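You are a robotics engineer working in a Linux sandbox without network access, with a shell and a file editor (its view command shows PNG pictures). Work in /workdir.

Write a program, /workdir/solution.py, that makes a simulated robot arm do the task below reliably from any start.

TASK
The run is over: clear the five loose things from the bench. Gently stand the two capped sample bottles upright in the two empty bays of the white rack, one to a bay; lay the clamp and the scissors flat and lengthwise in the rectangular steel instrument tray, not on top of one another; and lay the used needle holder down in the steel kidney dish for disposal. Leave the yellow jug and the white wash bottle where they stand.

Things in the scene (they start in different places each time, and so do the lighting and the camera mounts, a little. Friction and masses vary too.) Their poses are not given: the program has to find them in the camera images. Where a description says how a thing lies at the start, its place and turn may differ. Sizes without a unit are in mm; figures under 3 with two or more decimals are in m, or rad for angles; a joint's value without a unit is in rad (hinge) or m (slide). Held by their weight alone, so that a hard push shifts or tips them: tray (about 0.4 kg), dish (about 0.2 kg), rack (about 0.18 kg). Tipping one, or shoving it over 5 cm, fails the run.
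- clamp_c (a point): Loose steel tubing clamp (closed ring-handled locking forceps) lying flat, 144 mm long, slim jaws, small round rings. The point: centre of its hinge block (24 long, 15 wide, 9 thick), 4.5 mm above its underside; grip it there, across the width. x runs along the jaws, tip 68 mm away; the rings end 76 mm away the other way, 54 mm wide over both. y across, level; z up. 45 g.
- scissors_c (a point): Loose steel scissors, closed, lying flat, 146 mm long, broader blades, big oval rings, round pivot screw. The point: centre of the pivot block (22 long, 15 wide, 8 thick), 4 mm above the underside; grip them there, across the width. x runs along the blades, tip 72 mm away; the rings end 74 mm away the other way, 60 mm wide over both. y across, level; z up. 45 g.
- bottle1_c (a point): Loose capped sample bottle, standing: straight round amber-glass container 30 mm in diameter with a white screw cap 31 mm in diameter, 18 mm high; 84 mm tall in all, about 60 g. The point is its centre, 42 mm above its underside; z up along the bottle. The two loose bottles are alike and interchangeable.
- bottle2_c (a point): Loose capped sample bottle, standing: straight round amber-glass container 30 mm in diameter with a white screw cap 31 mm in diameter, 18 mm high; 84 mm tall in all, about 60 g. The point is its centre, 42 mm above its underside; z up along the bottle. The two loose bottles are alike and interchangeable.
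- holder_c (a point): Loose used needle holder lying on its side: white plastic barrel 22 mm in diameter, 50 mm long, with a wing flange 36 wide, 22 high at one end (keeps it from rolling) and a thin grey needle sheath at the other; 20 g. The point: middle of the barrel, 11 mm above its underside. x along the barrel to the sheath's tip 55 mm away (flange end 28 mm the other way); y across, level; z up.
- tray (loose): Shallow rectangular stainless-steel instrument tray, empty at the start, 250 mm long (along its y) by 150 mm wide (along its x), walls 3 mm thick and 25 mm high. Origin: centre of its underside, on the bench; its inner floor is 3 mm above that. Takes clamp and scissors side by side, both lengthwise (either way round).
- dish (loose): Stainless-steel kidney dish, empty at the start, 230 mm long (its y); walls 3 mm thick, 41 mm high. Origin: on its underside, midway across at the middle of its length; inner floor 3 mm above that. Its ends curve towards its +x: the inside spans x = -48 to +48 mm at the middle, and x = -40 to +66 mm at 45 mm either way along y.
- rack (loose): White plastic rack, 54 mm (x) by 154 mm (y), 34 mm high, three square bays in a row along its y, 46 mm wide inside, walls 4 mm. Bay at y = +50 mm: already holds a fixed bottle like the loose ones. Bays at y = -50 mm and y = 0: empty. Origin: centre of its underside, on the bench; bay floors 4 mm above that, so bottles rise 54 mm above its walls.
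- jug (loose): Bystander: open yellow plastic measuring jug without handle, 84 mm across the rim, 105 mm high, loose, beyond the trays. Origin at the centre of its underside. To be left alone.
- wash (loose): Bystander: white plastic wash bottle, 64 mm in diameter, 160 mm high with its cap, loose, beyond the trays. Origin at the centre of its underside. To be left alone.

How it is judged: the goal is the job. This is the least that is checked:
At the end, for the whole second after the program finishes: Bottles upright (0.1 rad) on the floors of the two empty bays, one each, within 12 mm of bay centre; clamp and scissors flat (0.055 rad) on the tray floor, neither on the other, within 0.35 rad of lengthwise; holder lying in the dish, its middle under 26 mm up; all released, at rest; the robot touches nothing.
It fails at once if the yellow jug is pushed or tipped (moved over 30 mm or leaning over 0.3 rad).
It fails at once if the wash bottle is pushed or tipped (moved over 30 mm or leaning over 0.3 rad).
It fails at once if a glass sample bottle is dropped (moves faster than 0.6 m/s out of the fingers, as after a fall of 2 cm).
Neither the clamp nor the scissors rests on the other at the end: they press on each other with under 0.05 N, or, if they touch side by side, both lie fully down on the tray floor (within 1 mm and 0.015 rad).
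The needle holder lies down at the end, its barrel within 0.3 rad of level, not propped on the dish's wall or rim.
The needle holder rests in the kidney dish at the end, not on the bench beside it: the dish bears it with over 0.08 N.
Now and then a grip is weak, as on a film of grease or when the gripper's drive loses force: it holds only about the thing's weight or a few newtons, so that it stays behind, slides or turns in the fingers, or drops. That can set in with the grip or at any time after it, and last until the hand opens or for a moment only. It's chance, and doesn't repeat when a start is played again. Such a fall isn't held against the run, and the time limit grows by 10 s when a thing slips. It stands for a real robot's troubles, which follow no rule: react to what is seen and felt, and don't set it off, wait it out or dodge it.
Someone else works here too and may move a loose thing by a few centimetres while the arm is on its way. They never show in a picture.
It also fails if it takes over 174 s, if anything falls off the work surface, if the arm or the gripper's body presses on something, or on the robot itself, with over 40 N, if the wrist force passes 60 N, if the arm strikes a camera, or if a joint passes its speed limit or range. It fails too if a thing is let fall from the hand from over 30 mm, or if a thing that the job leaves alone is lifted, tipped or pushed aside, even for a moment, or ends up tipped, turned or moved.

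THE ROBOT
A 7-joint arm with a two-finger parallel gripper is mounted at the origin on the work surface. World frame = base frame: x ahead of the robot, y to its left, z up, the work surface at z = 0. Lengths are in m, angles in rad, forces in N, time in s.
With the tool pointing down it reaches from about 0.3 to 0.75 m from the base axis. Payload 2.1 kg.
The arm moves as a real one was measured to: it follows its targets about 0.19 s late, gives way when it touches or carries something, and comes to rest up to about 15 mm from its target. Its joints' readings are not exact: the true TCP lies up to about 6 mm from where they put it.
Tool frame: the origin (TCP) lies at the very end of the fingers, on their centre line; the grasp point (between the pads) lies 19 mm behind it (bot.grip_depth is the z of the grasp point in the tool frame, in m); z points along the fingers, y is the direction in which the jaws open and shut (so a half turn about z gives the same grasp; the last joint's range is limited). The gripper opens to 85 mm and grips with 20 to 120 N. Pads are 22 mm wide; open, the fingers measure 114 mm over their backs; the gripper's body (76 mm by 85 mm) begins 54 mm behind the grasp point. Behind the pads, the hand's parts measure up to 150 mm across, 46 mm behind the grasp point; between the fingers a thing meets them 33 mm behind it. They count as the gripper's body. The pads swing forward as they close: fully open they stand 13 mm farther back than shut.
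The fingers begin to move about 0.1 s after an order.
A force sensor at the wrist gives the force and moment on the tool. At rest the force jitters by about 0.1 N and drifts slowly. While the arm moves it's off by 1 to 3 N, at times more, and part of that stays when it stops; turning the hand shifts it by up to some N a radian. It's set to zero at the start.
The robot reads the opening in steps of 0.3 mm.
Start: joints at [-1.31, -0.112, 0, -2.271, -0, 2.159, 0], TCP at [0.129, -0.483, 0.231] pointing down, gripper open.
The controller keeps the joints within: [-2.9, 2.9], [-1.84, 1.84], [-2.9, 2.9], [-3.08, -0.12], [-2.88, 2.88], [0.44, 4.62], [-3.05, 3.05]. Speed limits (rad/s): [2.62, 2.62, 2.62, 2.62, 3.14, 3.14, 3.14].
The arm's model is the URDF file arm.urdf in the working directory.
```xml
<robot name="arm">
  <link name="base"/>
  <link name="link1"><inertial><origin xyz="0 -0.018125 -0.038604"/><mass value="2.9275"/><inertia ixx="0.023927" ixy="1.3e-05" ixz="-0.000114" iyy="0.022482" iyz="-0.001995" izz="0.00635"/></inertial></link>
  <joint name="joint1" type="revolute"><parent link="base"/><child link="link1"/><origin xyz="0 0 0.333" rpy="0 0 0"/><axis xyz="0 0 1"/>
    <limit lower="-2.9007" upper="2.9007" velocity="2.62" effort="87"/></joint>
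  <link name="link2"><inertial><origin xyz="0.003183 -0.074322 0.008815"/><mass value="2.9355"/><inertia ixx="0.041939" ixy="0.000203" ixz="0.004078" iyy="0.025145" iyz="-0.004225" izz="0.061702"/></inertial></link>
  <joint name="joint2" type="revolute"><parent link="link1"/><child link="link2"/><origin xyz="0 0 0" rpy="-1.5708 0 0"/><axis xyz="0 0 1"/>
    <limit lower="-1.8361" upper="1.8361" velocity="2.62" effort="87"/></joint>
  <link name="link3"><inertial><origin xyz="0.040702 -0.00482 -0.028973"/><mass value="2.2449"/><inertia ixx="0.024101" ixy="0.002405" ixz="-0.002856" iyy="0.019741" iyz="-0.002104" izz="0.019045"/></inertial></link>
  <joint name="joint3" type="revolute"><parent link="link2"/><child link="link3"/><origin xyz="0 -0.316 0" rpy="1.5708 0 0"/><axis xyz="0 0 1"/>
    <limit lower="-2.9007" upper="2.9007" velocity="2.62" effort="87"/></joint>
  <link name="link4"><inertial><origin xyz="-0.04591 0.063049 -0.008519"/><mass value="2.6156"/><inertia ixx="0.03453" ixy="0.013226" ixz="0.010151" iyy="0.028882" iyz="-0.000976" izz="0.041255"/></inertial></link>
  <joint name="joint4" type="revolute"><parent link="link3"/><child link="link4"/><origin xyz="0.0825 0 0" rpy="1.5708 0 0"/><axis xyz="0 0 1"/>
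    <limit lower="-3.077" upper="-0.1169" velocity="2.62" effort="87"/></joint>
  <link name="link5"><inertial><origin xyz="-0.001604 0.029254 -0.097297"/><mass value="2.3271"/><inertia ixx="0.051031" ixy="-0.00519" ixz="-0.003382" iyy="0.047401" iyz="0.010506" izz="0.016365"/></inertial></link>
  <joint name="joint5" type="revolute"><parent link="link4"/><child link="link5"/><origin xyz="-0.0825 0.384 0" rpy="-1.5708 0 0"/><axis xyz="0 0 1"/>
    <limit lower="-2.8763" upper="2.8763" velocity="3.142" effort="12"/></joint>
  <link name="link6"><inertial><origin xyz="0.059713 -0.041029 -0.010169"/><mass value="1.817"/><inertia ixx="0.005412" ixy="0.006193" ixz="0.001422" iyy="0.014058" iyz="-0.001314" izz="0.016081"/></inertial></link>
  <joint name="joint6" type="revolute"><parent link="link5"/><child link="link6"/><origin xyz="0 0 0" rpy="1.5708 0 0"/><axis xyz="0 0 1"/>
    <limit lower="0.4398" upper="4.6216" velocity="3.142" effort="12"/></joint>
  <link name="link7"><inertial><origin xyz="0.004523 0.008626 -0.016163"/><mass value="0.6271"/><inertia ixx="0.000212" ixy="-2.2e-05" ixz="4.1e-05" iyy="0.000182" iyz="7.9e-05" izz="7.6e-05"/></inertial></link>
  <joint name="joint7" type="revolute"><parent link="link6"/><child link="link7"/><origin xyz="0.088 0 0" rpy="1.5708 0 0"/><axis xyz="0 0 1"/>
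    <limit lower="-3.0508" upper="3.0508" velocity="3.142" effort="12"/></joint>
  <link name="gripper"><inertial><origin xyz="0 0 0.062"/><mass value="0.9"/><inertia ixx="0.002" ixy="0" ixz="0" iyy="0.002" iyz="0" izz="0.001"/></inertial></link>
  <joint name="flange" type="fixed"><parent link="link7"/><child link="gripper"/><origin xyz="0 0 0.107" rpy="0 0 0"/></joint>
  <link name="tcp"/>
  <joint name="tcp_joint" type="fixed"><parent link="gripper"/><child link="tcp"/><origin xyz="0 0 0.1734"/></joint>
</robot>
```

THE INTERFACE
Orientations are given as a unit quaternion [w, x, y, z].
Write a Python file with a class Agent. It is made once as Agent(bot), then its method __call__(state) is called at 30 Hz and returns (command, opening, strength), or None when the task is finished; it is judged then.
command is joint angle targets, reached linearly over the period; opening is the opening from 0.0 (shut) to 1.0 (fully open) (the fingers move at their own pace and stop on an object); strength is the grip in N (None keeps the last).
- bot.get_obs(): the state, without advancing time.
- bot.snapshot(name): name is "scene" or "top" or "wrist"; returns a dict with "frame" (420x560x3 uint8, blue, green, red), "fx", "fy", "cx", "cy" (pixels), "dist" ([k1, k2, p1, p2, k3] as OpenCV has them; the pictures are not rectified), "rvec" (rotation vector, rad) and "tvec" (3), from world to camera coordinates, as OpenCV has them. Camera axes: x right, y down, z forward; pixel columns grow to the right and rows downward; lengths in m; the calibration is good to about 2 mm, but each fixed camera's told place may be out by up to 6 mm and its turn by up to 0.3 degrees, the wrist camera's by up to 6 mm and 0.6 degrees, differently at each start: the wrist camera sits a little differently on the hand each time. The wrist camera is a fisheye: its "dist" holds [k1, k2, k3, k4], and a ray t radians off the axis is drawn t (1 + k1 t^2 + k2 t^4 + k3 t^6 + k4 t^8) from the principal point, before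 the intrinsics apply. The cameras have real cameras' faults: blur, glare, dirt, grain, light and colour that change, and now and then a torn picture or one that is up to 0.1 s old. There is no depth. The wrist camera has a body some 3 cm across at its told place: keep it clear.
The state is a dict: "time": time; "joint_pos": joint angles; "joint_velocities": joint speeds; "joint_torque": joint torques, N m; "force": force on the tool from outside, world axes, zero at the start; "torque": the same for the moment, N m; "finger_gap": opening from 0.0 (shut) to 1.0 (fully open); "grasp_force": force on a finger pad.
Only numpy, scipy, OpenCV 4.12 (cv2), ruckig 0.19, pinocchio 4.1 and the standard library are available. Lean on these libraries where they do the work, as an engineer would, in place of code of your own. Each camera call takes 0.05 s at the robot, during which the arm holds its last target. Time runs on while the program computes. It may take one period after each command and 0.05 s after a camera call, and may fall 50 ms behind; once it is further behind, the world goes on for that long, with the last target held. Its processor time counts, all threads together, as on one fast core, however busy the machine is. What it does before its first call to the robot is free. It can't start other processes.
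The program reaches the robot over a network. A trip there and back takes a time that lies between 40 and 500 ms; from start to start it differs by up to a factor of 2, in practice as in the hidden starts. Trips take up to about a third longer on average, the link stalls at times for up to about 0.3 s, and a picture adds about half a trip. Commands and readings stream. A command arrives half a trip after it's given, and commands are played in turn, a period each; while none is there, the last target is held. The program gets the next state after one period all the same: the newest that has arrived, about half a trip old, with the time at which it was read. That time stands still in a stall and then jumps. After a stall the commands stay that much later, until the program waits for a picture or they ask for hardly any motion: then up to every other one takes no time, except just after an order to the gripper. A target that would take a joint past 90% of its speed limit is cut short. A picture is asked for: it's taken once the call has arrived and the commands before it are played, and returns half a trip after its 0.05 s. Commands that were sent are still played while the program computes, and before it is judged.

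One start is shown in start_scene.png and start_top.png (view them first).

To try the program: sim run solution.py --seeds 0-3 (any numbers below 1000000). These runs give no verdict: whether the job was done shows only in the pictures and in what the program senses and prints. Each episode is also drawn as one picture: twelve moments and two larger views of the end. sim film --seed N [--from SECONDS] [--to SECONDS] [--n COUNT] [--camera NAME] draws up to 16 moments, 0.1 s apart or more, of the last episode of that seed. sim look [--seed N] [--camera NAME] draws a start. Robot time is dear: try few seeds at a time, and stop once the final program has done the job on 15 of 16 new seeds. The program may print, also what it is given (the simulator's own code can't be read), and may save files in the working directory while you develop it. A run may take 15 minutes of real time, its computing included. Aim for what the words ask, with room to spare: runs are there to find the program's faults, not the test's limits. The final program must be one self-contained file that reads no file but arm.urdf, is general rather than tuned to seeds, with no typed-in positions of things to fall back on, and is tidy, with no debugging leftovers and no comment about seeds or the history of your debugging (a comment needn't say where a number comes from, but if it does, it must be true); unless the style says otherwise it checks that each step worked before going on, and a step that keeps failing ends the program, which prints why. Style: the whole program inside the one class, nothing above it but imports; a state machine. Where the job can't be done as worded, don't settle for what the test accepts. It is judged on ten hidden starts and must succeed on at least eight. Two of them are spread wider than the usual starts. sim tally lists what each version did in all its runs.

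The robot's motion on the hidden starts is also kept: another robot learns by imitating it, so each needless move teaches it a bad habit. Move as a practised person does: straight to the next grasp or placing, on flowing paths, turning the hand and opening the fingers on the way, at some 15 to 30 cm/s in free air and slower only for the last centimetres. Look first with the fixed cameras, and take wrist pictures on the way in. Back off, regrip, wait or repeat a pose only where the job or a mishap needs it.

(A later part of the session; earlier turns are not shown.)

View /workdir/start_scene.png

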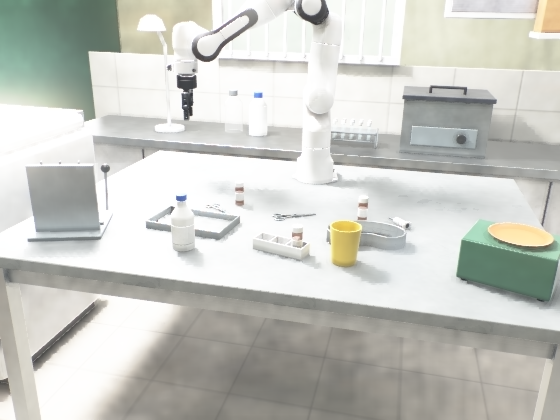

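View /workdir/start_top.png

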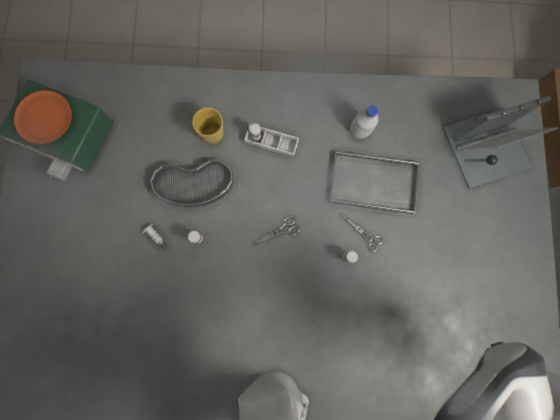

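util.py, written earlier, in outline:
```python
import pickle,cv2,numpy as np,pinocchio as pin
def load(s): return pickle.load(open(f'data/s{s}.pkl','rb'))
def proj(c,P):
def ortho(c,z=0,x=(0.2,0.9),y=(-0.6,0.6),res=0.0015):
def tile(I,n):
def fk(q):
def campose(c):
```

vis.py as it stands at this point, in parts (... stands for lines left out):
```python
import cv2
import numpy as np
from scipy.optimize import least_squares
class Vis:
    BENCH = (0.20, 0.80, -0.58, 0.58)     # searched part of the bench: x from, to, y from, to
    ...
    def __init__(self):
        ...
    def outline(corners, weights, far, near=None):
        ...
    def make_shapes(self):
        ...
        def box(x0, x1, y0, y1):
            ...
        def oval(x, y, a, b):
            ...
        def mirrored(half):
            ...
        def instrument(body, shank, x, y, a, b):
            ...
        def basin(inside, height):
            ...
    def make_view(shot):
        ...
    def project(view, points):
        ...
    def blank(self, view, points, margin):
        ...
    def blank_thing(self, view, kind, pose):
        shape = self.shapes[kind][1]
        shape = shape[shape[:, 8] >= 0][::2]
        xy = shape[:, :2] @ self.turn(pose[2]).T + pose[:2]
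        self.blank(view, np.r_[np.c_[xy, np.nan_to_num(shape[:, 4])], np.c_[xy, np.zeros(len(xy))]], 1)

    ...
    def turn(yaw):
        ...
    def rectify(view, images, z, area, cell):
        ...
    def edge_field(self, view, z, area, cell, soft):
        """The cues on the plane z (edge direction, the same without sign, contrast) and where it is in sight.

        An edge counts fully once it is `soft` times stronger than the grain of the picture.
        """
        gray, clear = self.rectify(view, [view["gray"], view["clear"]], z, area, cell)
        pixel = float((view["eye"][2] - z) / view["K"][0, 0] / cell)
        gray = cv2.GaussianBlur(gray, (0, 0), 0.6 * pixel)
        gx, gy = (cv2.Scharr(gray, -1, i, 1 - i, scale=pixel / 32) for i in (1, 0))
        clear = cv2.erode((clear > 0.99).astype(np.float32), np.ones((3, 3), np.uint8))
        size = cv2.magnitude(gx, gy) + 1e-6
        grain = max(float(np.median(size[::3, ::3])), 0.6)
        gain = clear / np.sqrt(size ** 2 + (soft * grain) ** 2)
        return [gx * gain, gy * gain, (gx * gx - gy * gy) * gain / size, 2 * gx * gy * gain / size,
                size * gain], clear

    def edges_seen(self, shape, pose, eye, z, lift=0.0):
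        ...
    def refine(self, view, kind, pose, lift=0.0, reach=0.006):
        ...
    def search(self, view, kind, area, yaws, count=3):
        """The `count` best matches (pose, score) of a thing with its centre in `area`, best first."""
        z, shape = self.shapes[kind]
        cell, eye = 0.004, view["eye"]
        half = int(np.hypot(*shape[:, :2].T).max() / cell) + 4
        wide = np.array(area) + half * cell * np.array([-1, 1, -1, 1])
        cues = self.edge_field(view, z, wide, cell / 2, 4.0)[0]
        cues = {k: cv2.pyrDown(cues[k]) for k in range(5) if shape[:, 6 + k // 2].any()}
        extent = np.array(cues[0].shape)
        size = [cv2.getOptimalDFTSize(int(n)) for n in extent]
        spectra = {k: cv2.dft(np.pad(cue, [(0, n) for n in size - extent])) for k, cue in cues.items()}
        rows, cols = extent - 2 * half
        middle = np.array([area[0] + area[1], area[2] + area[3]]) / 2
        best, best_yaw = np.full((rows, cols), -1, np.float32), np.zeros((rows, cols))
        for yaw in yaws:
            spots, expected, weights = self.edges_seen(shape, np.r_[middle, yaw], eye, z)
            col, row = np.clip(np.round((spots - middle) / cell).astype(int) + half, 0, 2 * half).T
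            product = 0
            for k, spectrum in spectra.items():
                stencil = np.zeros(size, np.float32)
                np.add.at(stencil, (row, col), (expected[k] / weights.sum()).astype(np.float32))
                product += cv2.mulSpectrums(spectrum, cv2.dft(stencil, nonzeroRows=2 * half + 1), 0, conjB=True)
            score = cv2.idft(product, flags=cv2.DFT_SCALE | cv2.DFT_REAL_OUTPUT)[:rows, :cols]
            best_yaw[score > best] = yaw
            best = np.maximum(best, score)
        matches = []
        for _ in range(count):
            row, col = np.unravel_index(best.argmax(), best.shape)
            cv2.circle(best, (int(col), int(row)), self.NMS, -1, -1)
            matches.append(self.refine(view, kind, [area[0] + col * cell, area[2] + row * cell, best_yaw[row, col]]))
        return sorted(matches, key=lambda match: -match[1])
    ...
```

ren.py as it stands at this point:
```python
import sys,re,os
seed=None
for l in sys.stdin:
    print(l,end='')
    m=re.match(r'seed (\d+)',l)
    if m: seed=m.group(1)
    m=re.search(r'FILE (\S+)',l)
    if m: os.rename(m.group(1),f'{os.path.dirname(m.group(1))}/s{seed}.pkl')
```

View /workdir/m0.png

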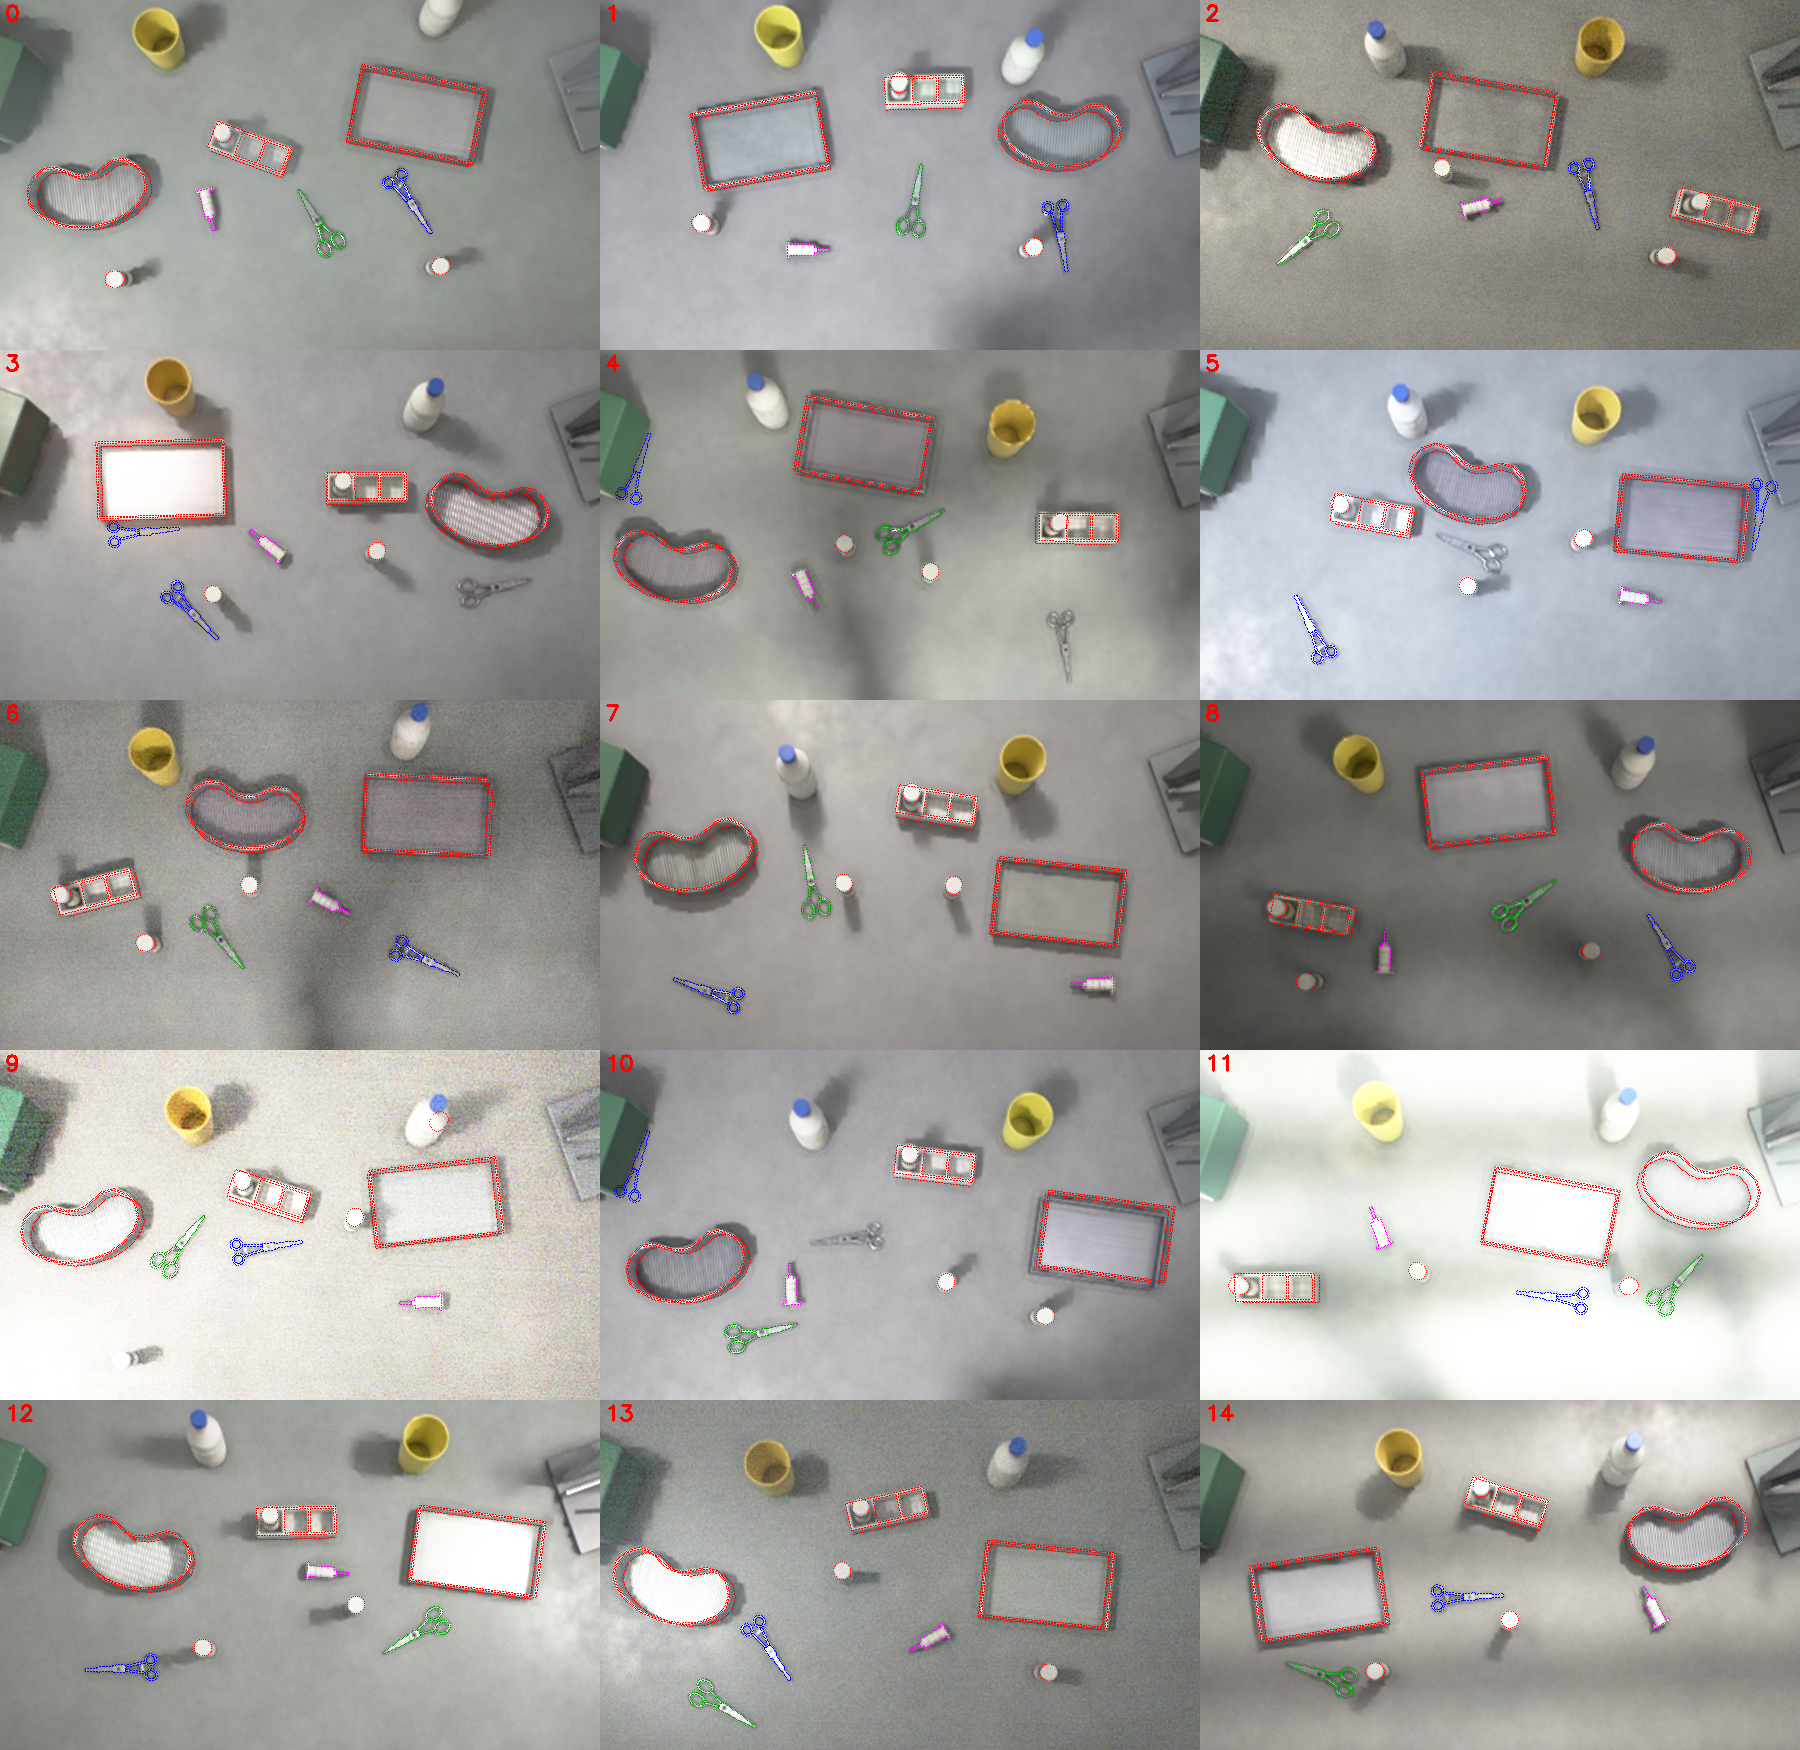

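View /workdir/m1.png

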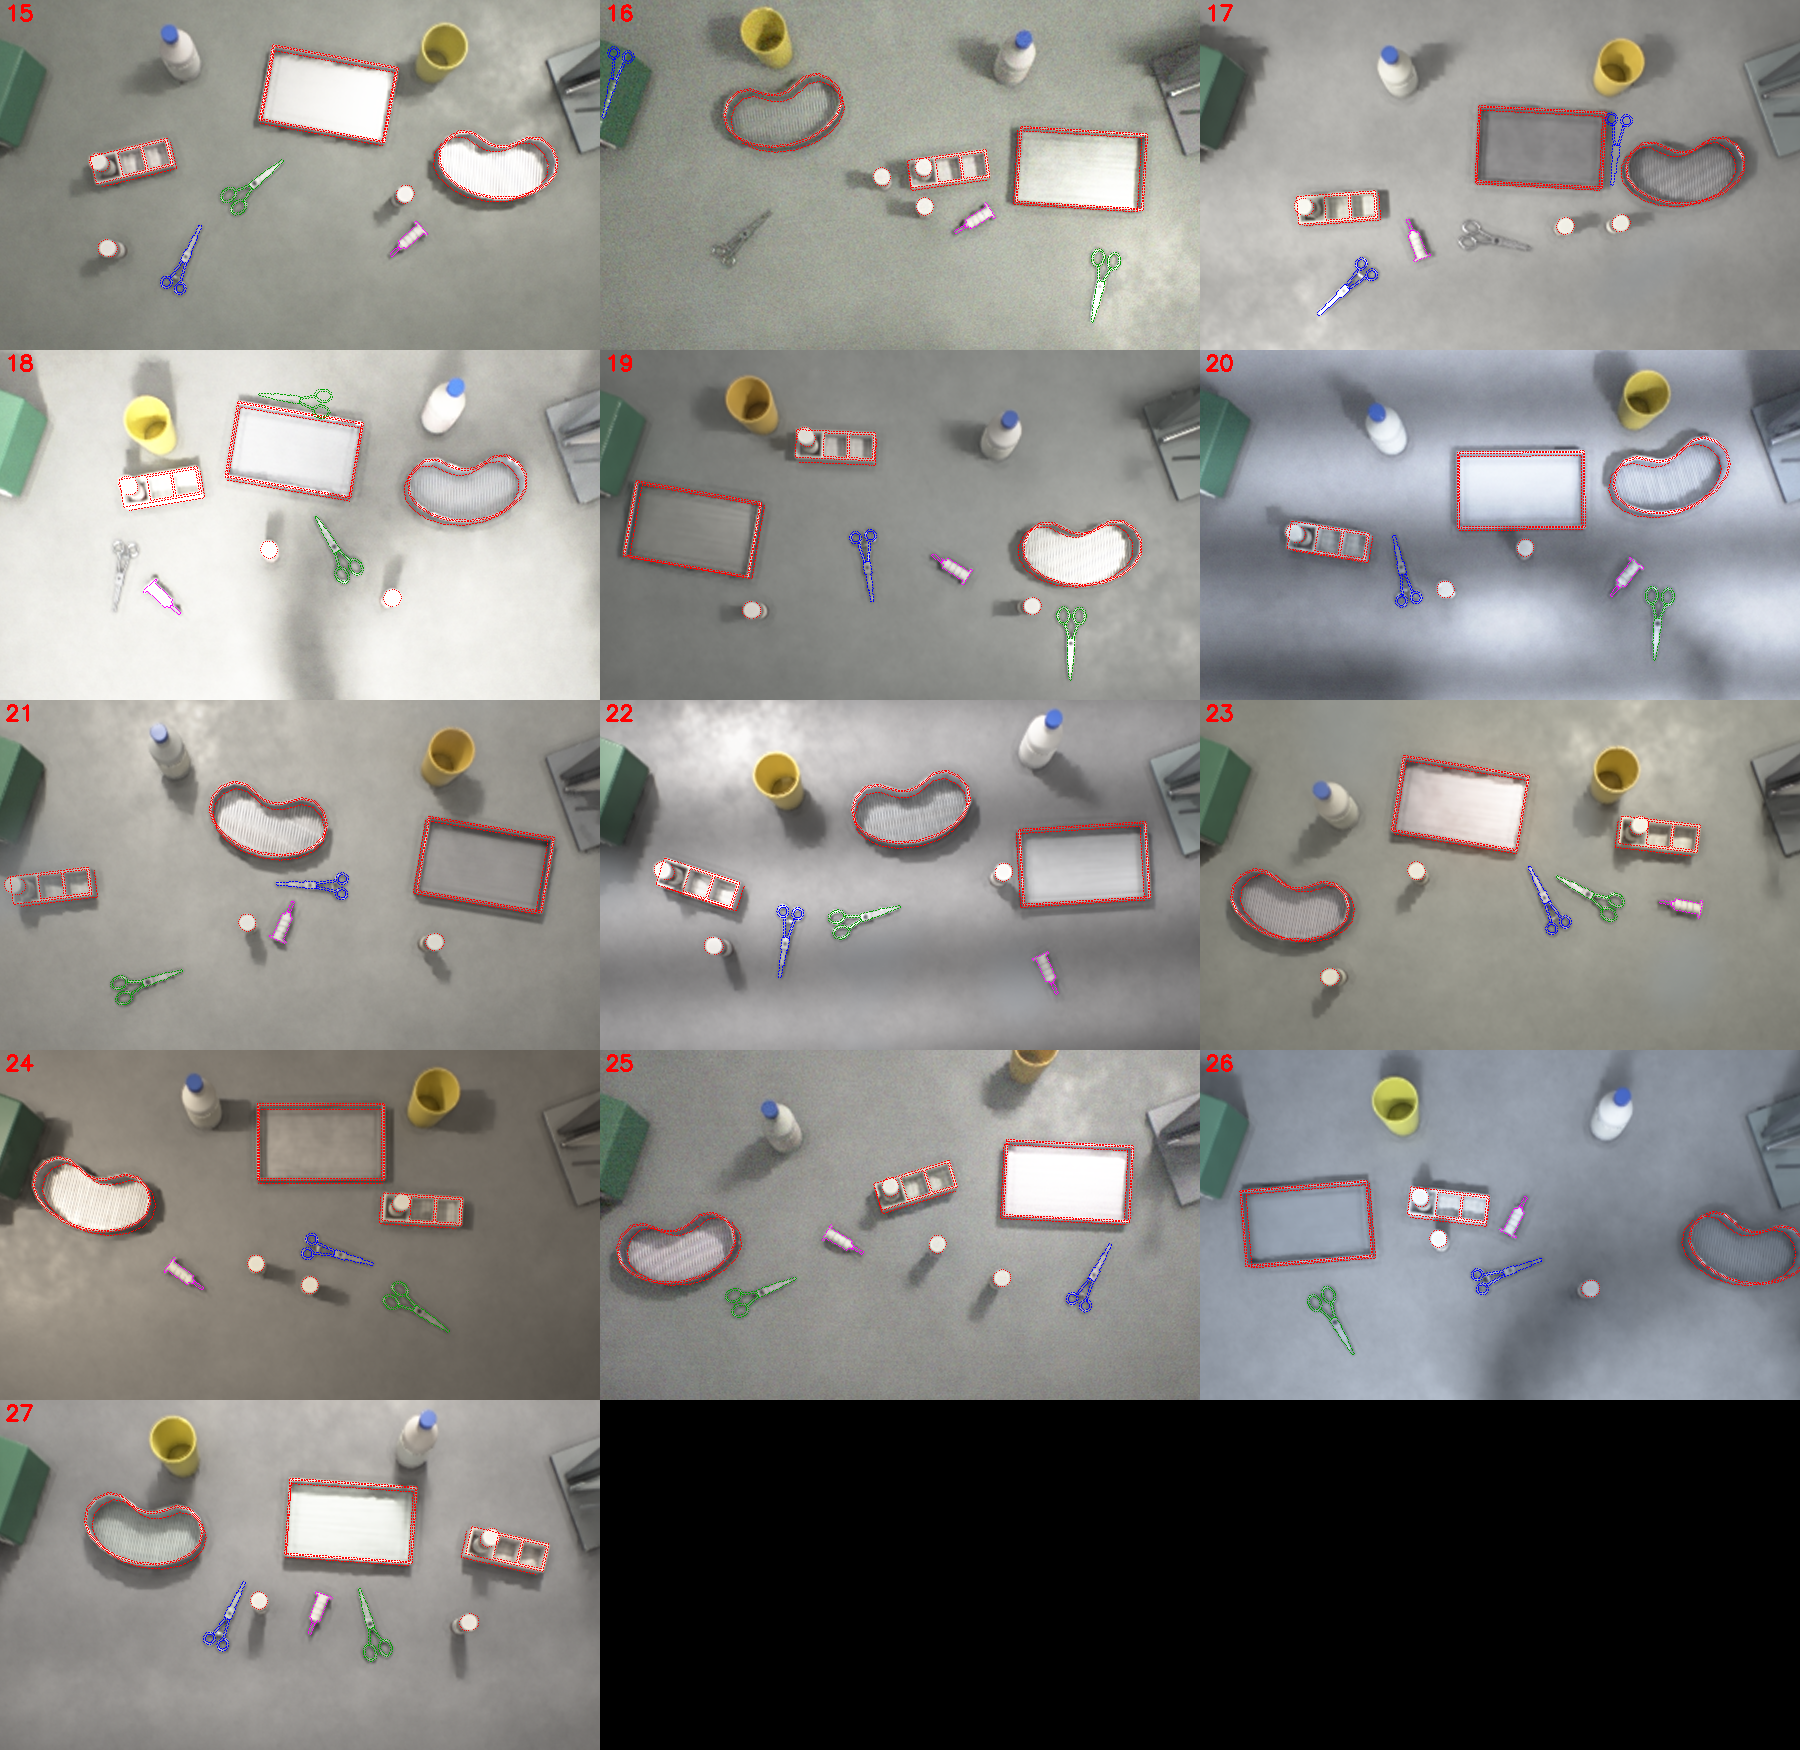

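```bash
cd /workdir; sed -i 's/cues = {k: cv2.pyrDown(cues\[k\]) for k in range(5) if shape\[:, 6 + k \/\/ 2\].any()}/cues = {k: cv2.pyrDown(cues[k]) for k in range(0 if kind in ("bottle","holder","rack") else 2, 5) if shape[:, 6 + k \/\/ 2].any()}/; s/np.array(cues\[0\].shape)/np.array(next(iter(cues.values())).shape)/; s/np.zeros(len(xy))\]\], 1)/np.zeros(len(xy))]], 2)/' vis.py
cat > t2.py <<'E'
from util import *
from vis import *
import time
cv2.setNumThreads(1)
R=pickle.load(open('R.pkl','rb'))
full=np.arange(0,2*np.pi,2*np.pi/40)
# instruments the last pass missed, read off the montage (col,row,yaw)
fix={3:(7,497,240,-1.4),4:(7,463,295,3.25),5:(7,272,198,1.25),10:(7,245,190,1.7),16:(7,143,235,-.8),17:(7,300,240,-1.85),18:(7,120,227,2.95)}
V=Vis(); GT={}
for s in range(28):
    GT[s]=[p for k,p in R[s][6:]]
    if s in fix:
        _,c,r,y=fix[s]; i=0 if s==3 and GT[s][0][0]>.45 else 1
        GT[s][i]=V.refine(V.make_view(load(s)['top']),'scissors',[.9-r*.002,.6-c*.002,y],reach=.01)[0]
pickle.dump(GT,open('GT.pkl','wb'))
for st,calm in [((.5,.25,.25),.5),((.3,.2,.5),1.0),((.3,.3,.4),1.0),((.2,.3,.5),1.3),((.2,.1,.7),1.3),((.3,.4,.3),.9)]:
    Vis.STEEL=st;Vis.CALM=calm;Vis.NMS=12;V=Vis(); out=[]
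    for s in range(28):
        v=V.make_view(load(s)['top'])
        for k,p in R[s][:6]: V.blank_thing(v,k,p)
        m=V.search(v,'scissors',V.BENCH,full,count=6)
        m=[max(x,V.refine(v,'clamp',x[0]),key=lambda a:a[1]) for x in m]
        good=[max([x[1] for x in m if np.hypot(*(x[0]-g)[:2])<.015 and np.cos(x[0][2]-g[2])>.97]+[0]) for g in GT[s]]
        bad=max([x[1] for x in m if all(np.hypot(*(x[0]-g)[:2])>.05 for g in GT[s])]+[0.01])
        out.append((round(min(good)/bad,2),s,round(float(min(good)),2)))
    print(st,calm,[(float(a),b,c) for a,b,c in sorted(out)[:7]])
E
export OMP_NUM_THREADS=1 OPENBLAS_NUM_THREADS=1; python t2.py
```

```text
(0.5, 0.25, 0.25) 0.5 [(0.0, 16, 0.0), (0.91, 10, 0.17), (1.03, 3, 0.19), (1.07, 4, 0.18), (1.13, 5, 0.19), (1.3, 26, 0.28), (1.33, 18, 0.24)]
(0.3, 0.2, 0.5) 1.0 [(0.0, 11, 0.0), (0.0, 16, 0.0), (0.0, 18, 0.0), (1.0, 10, 0.26), (1.08, 5, 0.28), (1.08, 9, 0.22), (1.15, 3, 0.25)]
(0.3, 0.3, 0.4) 1.0 [(0.0, 11, 0.0), (0.0, 16, 0.0), (0.0, 18, 0.0), (0.93, 10, 0.21), (1.13, 3, 0.21), (1.14, 9, 0.19), (1.18, 26, 0.31)]
(0.2, 0.3, 0.5) 1.3 [(0.0, 7, 0.0), (0.0, 11, 0.0), (0.0, 16, 0.0), (0.0, 18, 0.0), (0.94, 9, 0.19), (0.97, 10, 0.24), (1.02, 14, 0.22)]
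(0.2, 0.1, 0.7) 1.3 [(0.0, 11, 0.0), (0.0, 16, 0.0), (0.0, 18, 0.0), (0.89, 9, 0.25), (1.05, 10, 0.33), (1.05, 14, 0.27), (1.1, 5, 0.34)]
(0.3, 0.4, 0.3) 0.9 [(0.0, 11, 0.0), (0.0, 16, 0.0), (0.0, 18, 0.0), (0.83, 10, 0.18), (1.13, 4, 0.2), (1.19, 3, 0.19), (1.2, 26, 0.28)]
```

```bash
cd /workdir; cat > t3.py <<'E'
from util import *
from vis import *
GT=pickle.load(open('GT.pkl','rb')); V=Vis()
I=[];S={'clamp':[],'scissors':[]}
for s in range(28):
    d=load(s); v=V.make_view(d['top'])
    sc=[[V.refine(v,k,g) for k in S] for g in GT[s]]
    o=(0,1) if sc[0][0][1]+sc[1][1][1]>sc[0][1][1]+sc[1][0][1] else (1,0)
    for j,k in enumerate(S):
        p=sc[o[j]][j][0]
        X,Y=np.meshgrid(np.arange(-.1,.1,.001),np.arange(-.05,.05,.001)); P=np.c_[X.ravel(),Y.ravel()]@V.turn(p[2]).T+p[:2]
        uv=proj(d['top'],np.c_[P,np.full(len(P),.005)]).astype(np.float32).reshape(100,200,2)
        a=cv2.remap(v['gray'],uv,None,cv2.INTER_CUBIC); a=a-np.median(a); S[k].append(a/a.std())
        im=np.clip(128+2*a,0,255).astype(np.uint8); cv2.putText(im,str(s),(150,20),0,.6,255); I.append(im)
for k in S:
    A=np.array(S[k]); m=A.mean(0); u,w,vt=np.linalg.svd((A).reshape(28,-1),full_matrices=False); print(w[:6])
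    for a in [m]+[x.reshape(100,200) for x in vt[:3]]: I.append(np.clip(128+30*a/a.std(),0,255).astype(np.uint8))
cv2.imwrite('m.png',tile(I,8))
E
python t3.py
```

View /workdir/m.png

```text
[475.997   288.15186 222.54713 196.82935 174.2021  159.30762]
[490.08246 294.99588 232.43341 195.48053 161.90582 142.2153 ]
```

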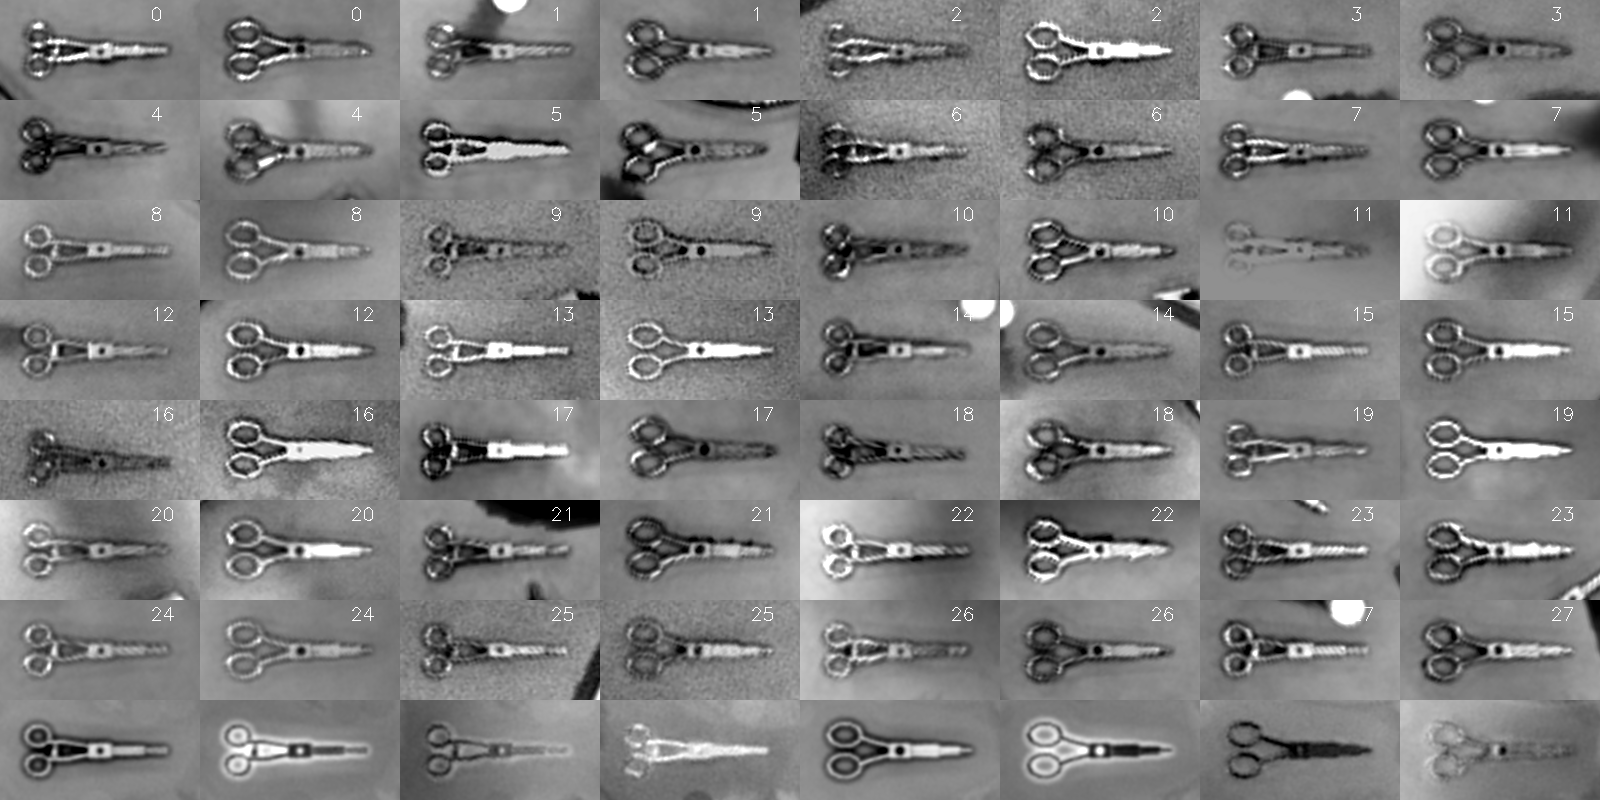

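```bash
cd /workdir; export OMP_NUM_THREADS=1 OPENBLAS_NUM_THREADS=1; python - <<'E'
s=open('vis.py').read()
s=s.replace('''        return [gx * gain''','''        ground = cv2.medianBlur(gray.astype(np.uint8), int(self.MED / cell) | 1)
        stain = np.abs(gray - ground)
        stain = cv2.dilate(stain, np.ones((self.DIL, self.DIL), np.uint8))
        stain = clear * stain / np.sqrt(stain ** 2 + (self.SF * grain) ** 2)
        return [gx * gain''').replace("size * gain], clear","stain], clear").replace("NMS=5","NMS=12;MED=.05;DIL=3;SF=10")
open('vis.py','w').write(s)
s=open('t2.py').read()
a=s.index('for st,calm'); b=s.index('    for s in range(28):\n        v=')
s=s[:a]+'''import sys
for st,calm,Vis.MED,Vis.DIL,Vis.SF in eval(sys.argv[1]):
    Vis.STEEL=st;Vis.CALM=calm;V=Vis(); out=[]
'''+s[b:].replace('print(st,calm,','print(st,calm,Vis.MED,Vis.DIL,Vis.SF,')
open('t2.py','w').write(s)
E
python t2.py "[((.4,.2,.4),1,.05,3,10),((.3,.1,.6),1.5,.05,3,10)]" & python t2.py "[((.4,.2,.4),1,.05,1,8),((.3,.1,.6),1.5,.05,1,8)]" & python t2.py "[((.4,.2,.4),1,.07,3,8),((.3,.1,.6),1.5,.07,3,8)]" & python t2.py "[((.4,.1,.5),.6,.05,3,8),((.3,.1,.6),.8,.06,1,5)]"; wait
```

```text
(0.4, 0.2, 0.4) 1 0.05 3 10 [(0.0, 7, 0.0), (0.84, 16, 0.16), (0.94, 5, 0.16), (1.04, 26, 0.29), (1.06, 3, 0.25), (1.19, 21, 0.24), (1.26, 18, 0.27)]
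(0.3, 0.1, 0.6) 1.5 0.05 3 10 [(0.0, 5, 0.0), (0.0, 7, 0.0), (0.92, 21, 0.25), (0.95, 26, 0.32), (1.03, 16, 0.22), (1.28, 12, 0.31), (1.28, 25, 0.26)]
(0.4, 0.2, 0.4) 1 0.05 1 8 [(0.0, 7, 0.0), (0.81, 5, 0.13), (0.88, 16, 0.17), (1.0, 26, 0.26), (1.05, 21, 0.2), (1.1, 3, 0.25), (1.21, 25, 0.22)]
(0.3, 0.1, 0.6) 1.5 0.05 1 8 [(0.0, 4, 0.0), (0.0, 5, 0.0), (0.0, 7, 0.0), (0.0, 9, 0.0), (0.0, 12, 0.0), (0.76, 11, 0.15), (0.87, 21, 0.2)]
(0.4, 0.2, 0.4) 1 0.07 3 8 [(0.0, 1, 0.0), (0.0, 4, 0.0), (0.0, 5, 0.0), (0.0, 7, 0.0), (0.0, 11, 0.0), (0.0, 21, 0.0), (0.86, 3, 0.2)]
(0.3, 0.1, 0.6) 1.5 0.07 3 8 [(0.0, 0, 0.0), (0.0, 1, 0.0), (0.0, 4, 0.0), (0.0, 5, 0.0), (0.0, 7, 0.0), (0.0, 11, 0.0), (0.0, 12, 0.0)]
(0.4, 0.1, 0.5) 0.6 0.05 3 8 [(0.97, 5, 0.31), (1.12, 26, 0.42), (1.13, 16, 0.28), (1.15, 18, 0.39), (1.17, 21, 0.38), (1.19, 10, 0.37), (1.27, 9, 0.34)]
(0.3, 0.1, 0.6) 0.8 0.06 1 5 [(0.0, 4, 0.0), (0.0, 5, 0.0), (0.0, 11, 0.0), (0.85, 14, 0.32), (0.93, 21, 0.33), (0.99, 26, 0.4), (1.02, 7, 0.35)]
```

```bash
cd /workdir; export OMP_NUM_THREADS=1 OPENBLAS_NUM_THREADS=1; cat > t4.py <<'E'
from util import *
from vis import *
import sys,time
cv2.setNumThreads(1)
R=pickle.load(open('R.pkl','rb'));GT=pickle.load(open('GT.pkl','rb')); V=Vis()
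def mask(kind):
    m=np.zeros((400,400),np.uint8); P=lambda a:(np.array(a)*2+200).astype(np.int32)
    body,sh,x,y,a,b={'clamp':([(68, 3.2), (44, 3.2), (44, 5), (12, 5), (12, 7.5), (-12, 7.5)],[(-12, 4), (-52, 11)], -63, 15, 12.5, 12),'scissors':([(72, 2), (42, 4.5), (40, 6), (11, 6.5), (11, 7.5), (-11, 7.5)],[(-11, 4), (-40, 13)], -56, 16, 18, 13.5)}[kind]
    cv2.fillPoly(m,[P(body+[(u,-v) for u,v in body[::-1]])],1)
    for s in (1,-1):
        cv2.polylines(m,[P(np.array(sh)*[1,s])],False,1,7); cv2.ellipse(m,tuple(P([x,s*y]).tolist()),(int(2*a-4),int(2*b-4)),0,0,360,1,7)
    return m.astype(np.float32)
cell=.003
for hs,hp,sat,win,reg in eval(sys.argv[1]):
  T=[]
  for kind in ('clamp','scissors'):
    m=mask(kind); h=cv2.GaussianBlur(m,(0,0),2*hs)*(1-m); w=cv2.dilate(m,cv2.getStructuringElement(2,(4*win+1,)*2)); cv2.circle(m,(200,200),8,0,-1)
    B=[]
    for a in (m,h):
        a=cv2.GaussianBlur(a,(0,0),4); B.append(a-cv2.GaussianBlur(a,(0,0),2*hp))
    for yaw in np.arange(0,360,5):
        M=cv2.getRotationMatrix2D((200,200),-float(yaw),1/6); M[:,2]+=33-200
        a,b,ww=[cv2.warpAffine(x,M,(67,67)) for x in B+[w]]
        b=b*ww;a=a*ww; b/=np.linalg.norm(b); a=a-b*(a*b).sum(); a/=np.linalg.norm(a)
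        T.append((np.radians(yaw),a,b,ww))
  out=[];I=[]
  for s in range(28):
    v=V.make_view(load(s)['top'])
    for k,p in R[s][:6]: V.blank_thing(v,k,p)
    ar=np.array(V.BENCH)+.099*np.array([-1,1,-1,1])
    g,c=V.rectify(v,[v['gray'],v['clear']],.005,ar,cell); g=cv2.GaussianBlur(g,(0,0),.5)
    d=(g-cv2.GaussianBlur(g*c,(0,0),hp/3)/(cv2.GaussianBlur(c,(0,0),hp/3)+1e-3))*c
    n=max(np.median(abs(d)),.7); d=d/np.sqrt(d*d+(sat*n)**2); e=d*d+reg
    best=-1;by=0
    for yaw,a,b,w in T:
        ca,cb,en=[cv2.matchTemplate(x,t,cv2.TM_CCORR) for x,t in((d,a),(d,b),(e,w))]
        sc=np.sqrt((ca**2*np.where(ca>0,1,.5)+np.minimum(cb,0)**2)/en); by=np.where(sc>best,yaw,by); best=np.maximum(best,sc)
    m=[]
    for i in range(4):
        r,cc=np.unravel_index(best.argmax(),best.shape); m.append((np.array([V.BENCH[0]+cc*cell,V.BENCH[2]+r*cell,by[r,cc]]),best[r,cc])); cv2.circle(best,(int(cc),int(r)),17,0,-1)
    good=[max([x[1] for x in m if np.hypot(*(x[0]-g)[:2])<.015 and np.cos(x[0][2]-g[2])>.97]+[0]) for g in GT[s]]
    bad=max([(x[1],x[0][:2].round(2).tolist()) for x in m if all(np.hypot(*(x[0]-g)[:2])>.05 for g in GT[s])]+[(0.01,0)])
    out.append((round(float(min(good)/bad[0]),2),s,round(float(min(good)),2),bad[1]))
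  print(hs,hp,sat,win,reg,sorted(out)[:5],sorted(out)[14][0])
E
python t4.py "[(4,8,8,10,.01),(4,12,8,12,.01)]" & python t4.py "[(4,8,20,10,.002),(3,6,8,8,.01)]" & python t4.py "[(4,8,4,10,.03),(3,10,8,7,.01)]" & python t4.py "[(6,12,8,12,.01),(4,16,8,14,.01)]"; wait
```

```text
4 8 4 10 0.03 [(0.0, 3, 0.0, [0.8, 0.53]), (0.0, 4, 0.0, [0.8, 0.5]), (0.0, 5, 0.0, [0.63, 0.25]), (0.0, 7, 0.0, [0.37, -0.41]), (0.0, 11, 0.0, [0.61, -0.53])] 1.01
3 10 8 7 0.01 [(0.0, 3, 0.0, [0.79, 0.52]), (0.0, 4, 0.0, [0.21, 0.05]), (0.0, 5, 0.0, [0.76, 0.55]), (0.0, 6, 0.0, [0.59, 0.39]), (0.0, 7, 0.0, [0.37, -0.41])] 1.01
6 12 8 12 0.01 [(0.0, 1, 0.0, [0.63, -0.5]), (0.0, 3, 0.0, [0.8, 0.52]), (0.0, 4, 0.0, [0.79, 0.5]), (0.0, 5, 0.0, [0.76, 0.45]), (0.0, 6, 0.0, [0.79, 0.49])] 0.0
4 16 8 14 0.01 [(0.0, 17, 0.0, [0.75, 0.55]), (0.0, 21, 0.0, [0.72, 0.57]), (0.91, 5, 0.54, [0.76, 0.55]), (0.93, 11, 0.51, [0.79, -0.2]), (0.95, 12, 0.5, [0.76, 0.57])] 1.07
4 8 20 10 0.002 [(0.0, 3, 0.0, [0.8, 0.52]), (0.0, 4, 0.0, [0.8, 0.5]), (0.0, 5, 0.0, [0.75, 0.1]), (0.0, 10, 0.0, [0.77, 0.57]), (0.0, 12, 0.0, [0.51, 0.41])] 1.08
3 6 8 8 0.01 [(0.0, 3, 0.0, [0.79, 0.52]), (0.0, 5, 0.0, [0.52, -0.51]), (0.0, 16, 0.0, [0.7, 0.58]), (0.0, 17, 0.0, [0.63, -0.23]), (0.0, 18, 0.0, [0.77, 0.49])] 1.12
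4 8 8 10 0.01 [(0.0, 3, 0.0, [0.8, 0.53]), (0.0, 4, 0.0, [0.8, 0.5]), (0.0, 5, 0.0, [0.76, 0.09]), (0.0, 11, 0.0, [0.61, -0.53]), (0.0, 12, 0.0, [0.75, 0.26])] 1.01
4 12 8 12 0.01 [(0.0, 5, 0.0, [0.76, 0.55]), (0.0, 7, 0.0, [0.37, -0.41]), (0.0, 12, 0.0, [0.75, 0.26]), (0.0, 17, 0.0, [0.61, -0.52]), (0.0, 21, 0.0, [0.68, 0.2])] 1.08
```

```bash
cd /workdir; export OMP_NUM_THREADS=1 OPENBLAS_NUM_THREADS=1; cat > t5.py <<'E'
from util import *
from vis import *
cv2.setNumThreads(1)
R=pickle.load(open('R.pkl','rb'));GT=pickle.load(open('GT.pkl','rb'))
full=np.arange(0,2*np.pi,2*np.pi/40)
Vis.STEEL=(.4,.1,.5);Vis.CALM=.5;Vis.SF=8;V=Vis()
rows=[];I=[]
for s in range(28):
    v=V.make_view(load(s)['top'])
    for k,p in R[s][:6]: V.blank_thing(v,k,p)
    m=V.search(v,'scissors',V.BENCH,full,count=9)
    m=[max(x+('scissors',),V.refine(v,'clamp',x[0])+('clamp',),key=lambda a:a[1]) for x in m]
    first=True
    for p,sc,k in sorted(m,key=lambda a:-a[1]):
        if np.hypot(*p[:2])>.8: continue
        good=any(np.hypot(*(p-g)[:2])<.015 and np.cos(p[2]-g[2])>.97 for g in GT[s])
        if not good and any(np.hypot(*(p-g)[:2])<.06 for g in GT[s]): continue
        sh=V.shapes[k][1]; ar=(p[0]-.12,p[0]+.12,p[1]-.12,p[1]+.12)
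        cues,clear=V.edge_field(v,.005,ar,.002,8.)
        sp,e,w=V.edges_seen(sh,p,v['eye'],.005); at=((sp-[ar[0],ar[2]])/.002).astype(np.float32)[None]
        c=np.array([cv2.remap(x,at,None,1)[0] for x in cues+[clear]])
        n=sh[:,2:4]@V.turn(p[2]).T
        f=np.array([-(c[0]*n[:,0]+c[1]*n[:,1]),c[2]*(n[:,0]**2-n[:,1]**2)+c[3]*2*n[:,0]*n[:,1],np.hypot(c[0],c[1]),c[4],c[5]])
        calm=w<=0; parts=[(sh[:,0]>-12)&~calm,(sh[:,0]<=-12)&(sh[:,0]>-.042)&~calm,(sh[:,0]<=-.042)&~calm,calm]
        parts[0]=(sh[:,0]>-.012)&~calm; parts[1]=(sh[:,0]<=-.012)&(sh[:,0]>-.042)&~calm
        rows.append((s,good,sc,p,np.array([f[:,q].mean(1) for q in parts])))
        if not good and first:
            first=False; o=V.rectify(v,[v['frame']],.005,ar,.002)[0]; o=cv2.resize(o,(242,242))
            for u in at[0][~calm]: cv2.circle(o,(int(u[0]*2+1),int(u[1]*2+1)),0,(0,0,255))
            cv2.putText(o,f'{s} {sc:.2f}',(5,20),0,.6,(255,0,0)); I.append(o)
pickle.dump(rows,open('rows.pkl','wb')); cv2.imwrite('m.png',tile(I,7))
np.set_printoptions(precision=2,suppress=True,linewidth=200)
G=np.array([r[4] for r in rows if r[1]]);B=np.array([r[4] for r in rows if not r[1]]); print(len(G),len(B))
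print('good min\n',G.min(0),'\nmed\n',np.median(G,0),'\nbad med\n',np.median(B,0),'\nbad max\n',B.max(0))
print(np.sort([r[2] for r in rows if r[1]])[:10],np.sort([r[2] for r in rows if not r[1]])[-10:])
E
python t5.py
```

View /workdir/m.png

```text
56 90
good min
 [[-0.19  0.1   0.32  0.59  1.  ]
 [-0.12  0.03  0.41  0.67  1.  ]
 [ 0.    0.01  0.37  0.6   1.  ]
 [-0.19 -0.03  0.11  0.18  0.91]] 
med
 [[ 0.65  0.55  0.77  0.91  1.  ]
 [ 0.45  0.34  0.68  0.88  1.  ]
 [ 0.34  0.22  0.68  0.87  1.  ]
 [-0.07  0.03  0.14  0.31  1.  ]] 
bad med
 [[ 0.02  0.01  0.24  0.41  1.  ]
 [ 0.05  0.04  0.57  0.87  1.  ]
 [ 0.06  0.12  0.58  0.85  1.  ]
 [-0.03 -0.    0.19  0.33  1.  ]] 
bad max
 [[0.26 0.41 0.6  0.81 1.  ]
 [0.25 0.42 0.8  0.99 1.  ]
 [0.5  0.37 0.81 0.97 1.  ]
 [0.12 0.18 0.35 0.51 1.  ]]
[0.3  0.34 0.36 0.37 0.37 0.38 0.38 0.39 0.39 0.39] [0.31 0.31 0.32 0.32 0.34 0.34 0.34 0.34 0.34 0.36]
```

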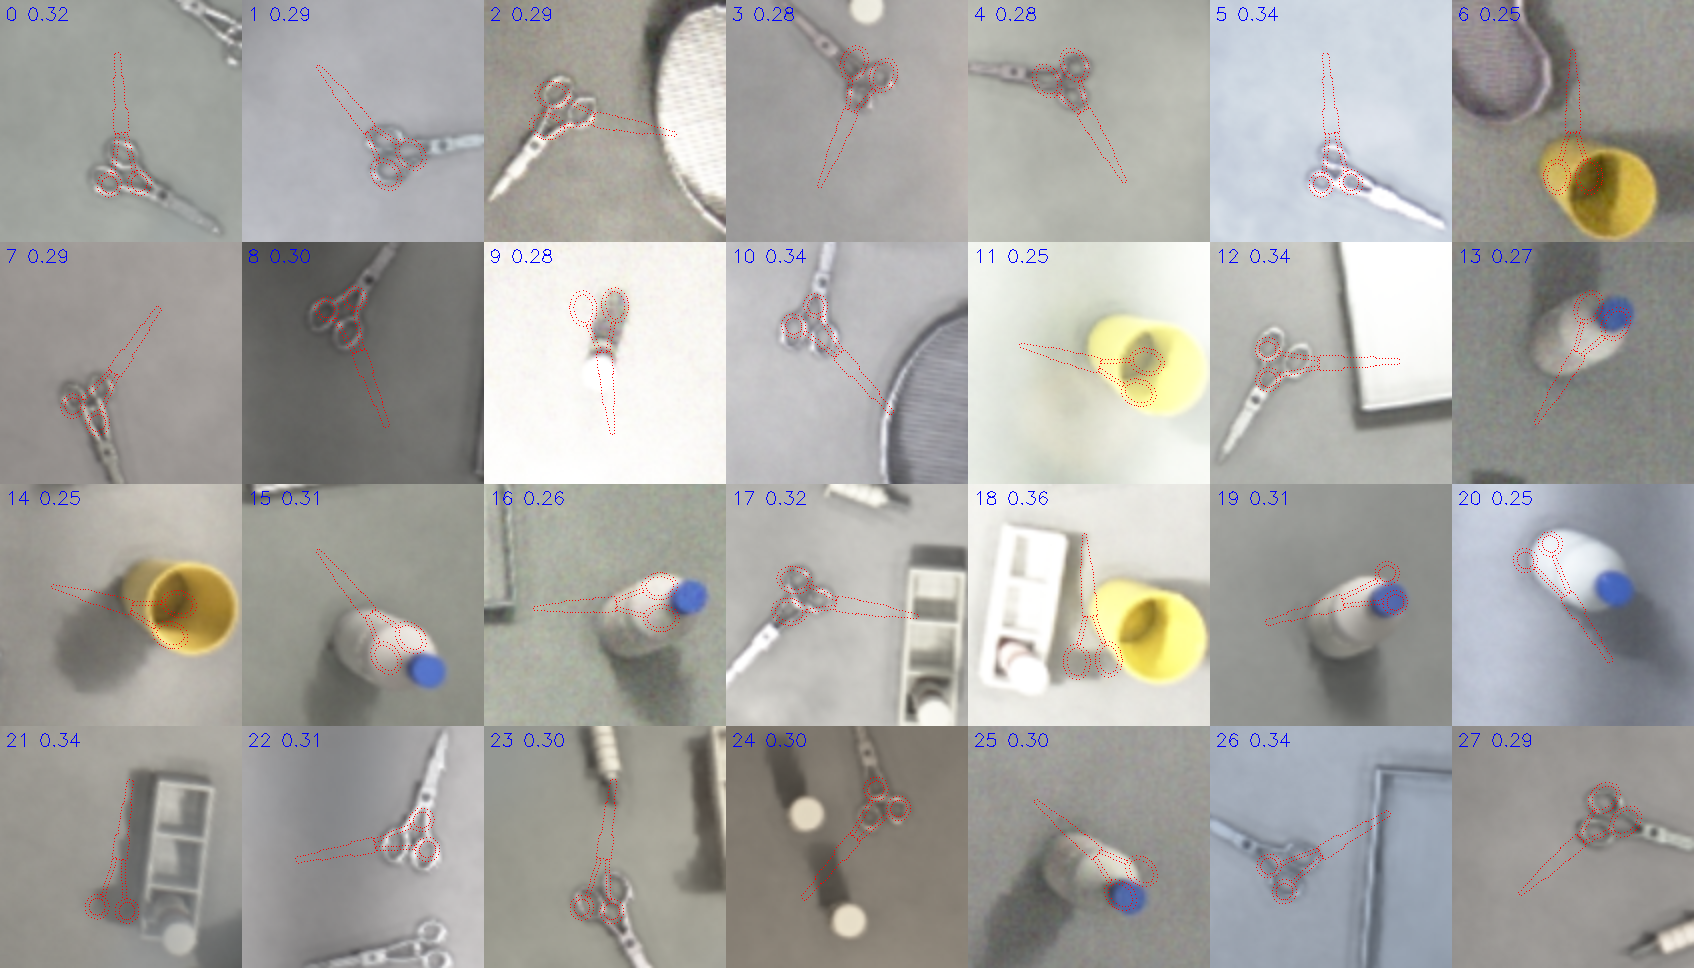

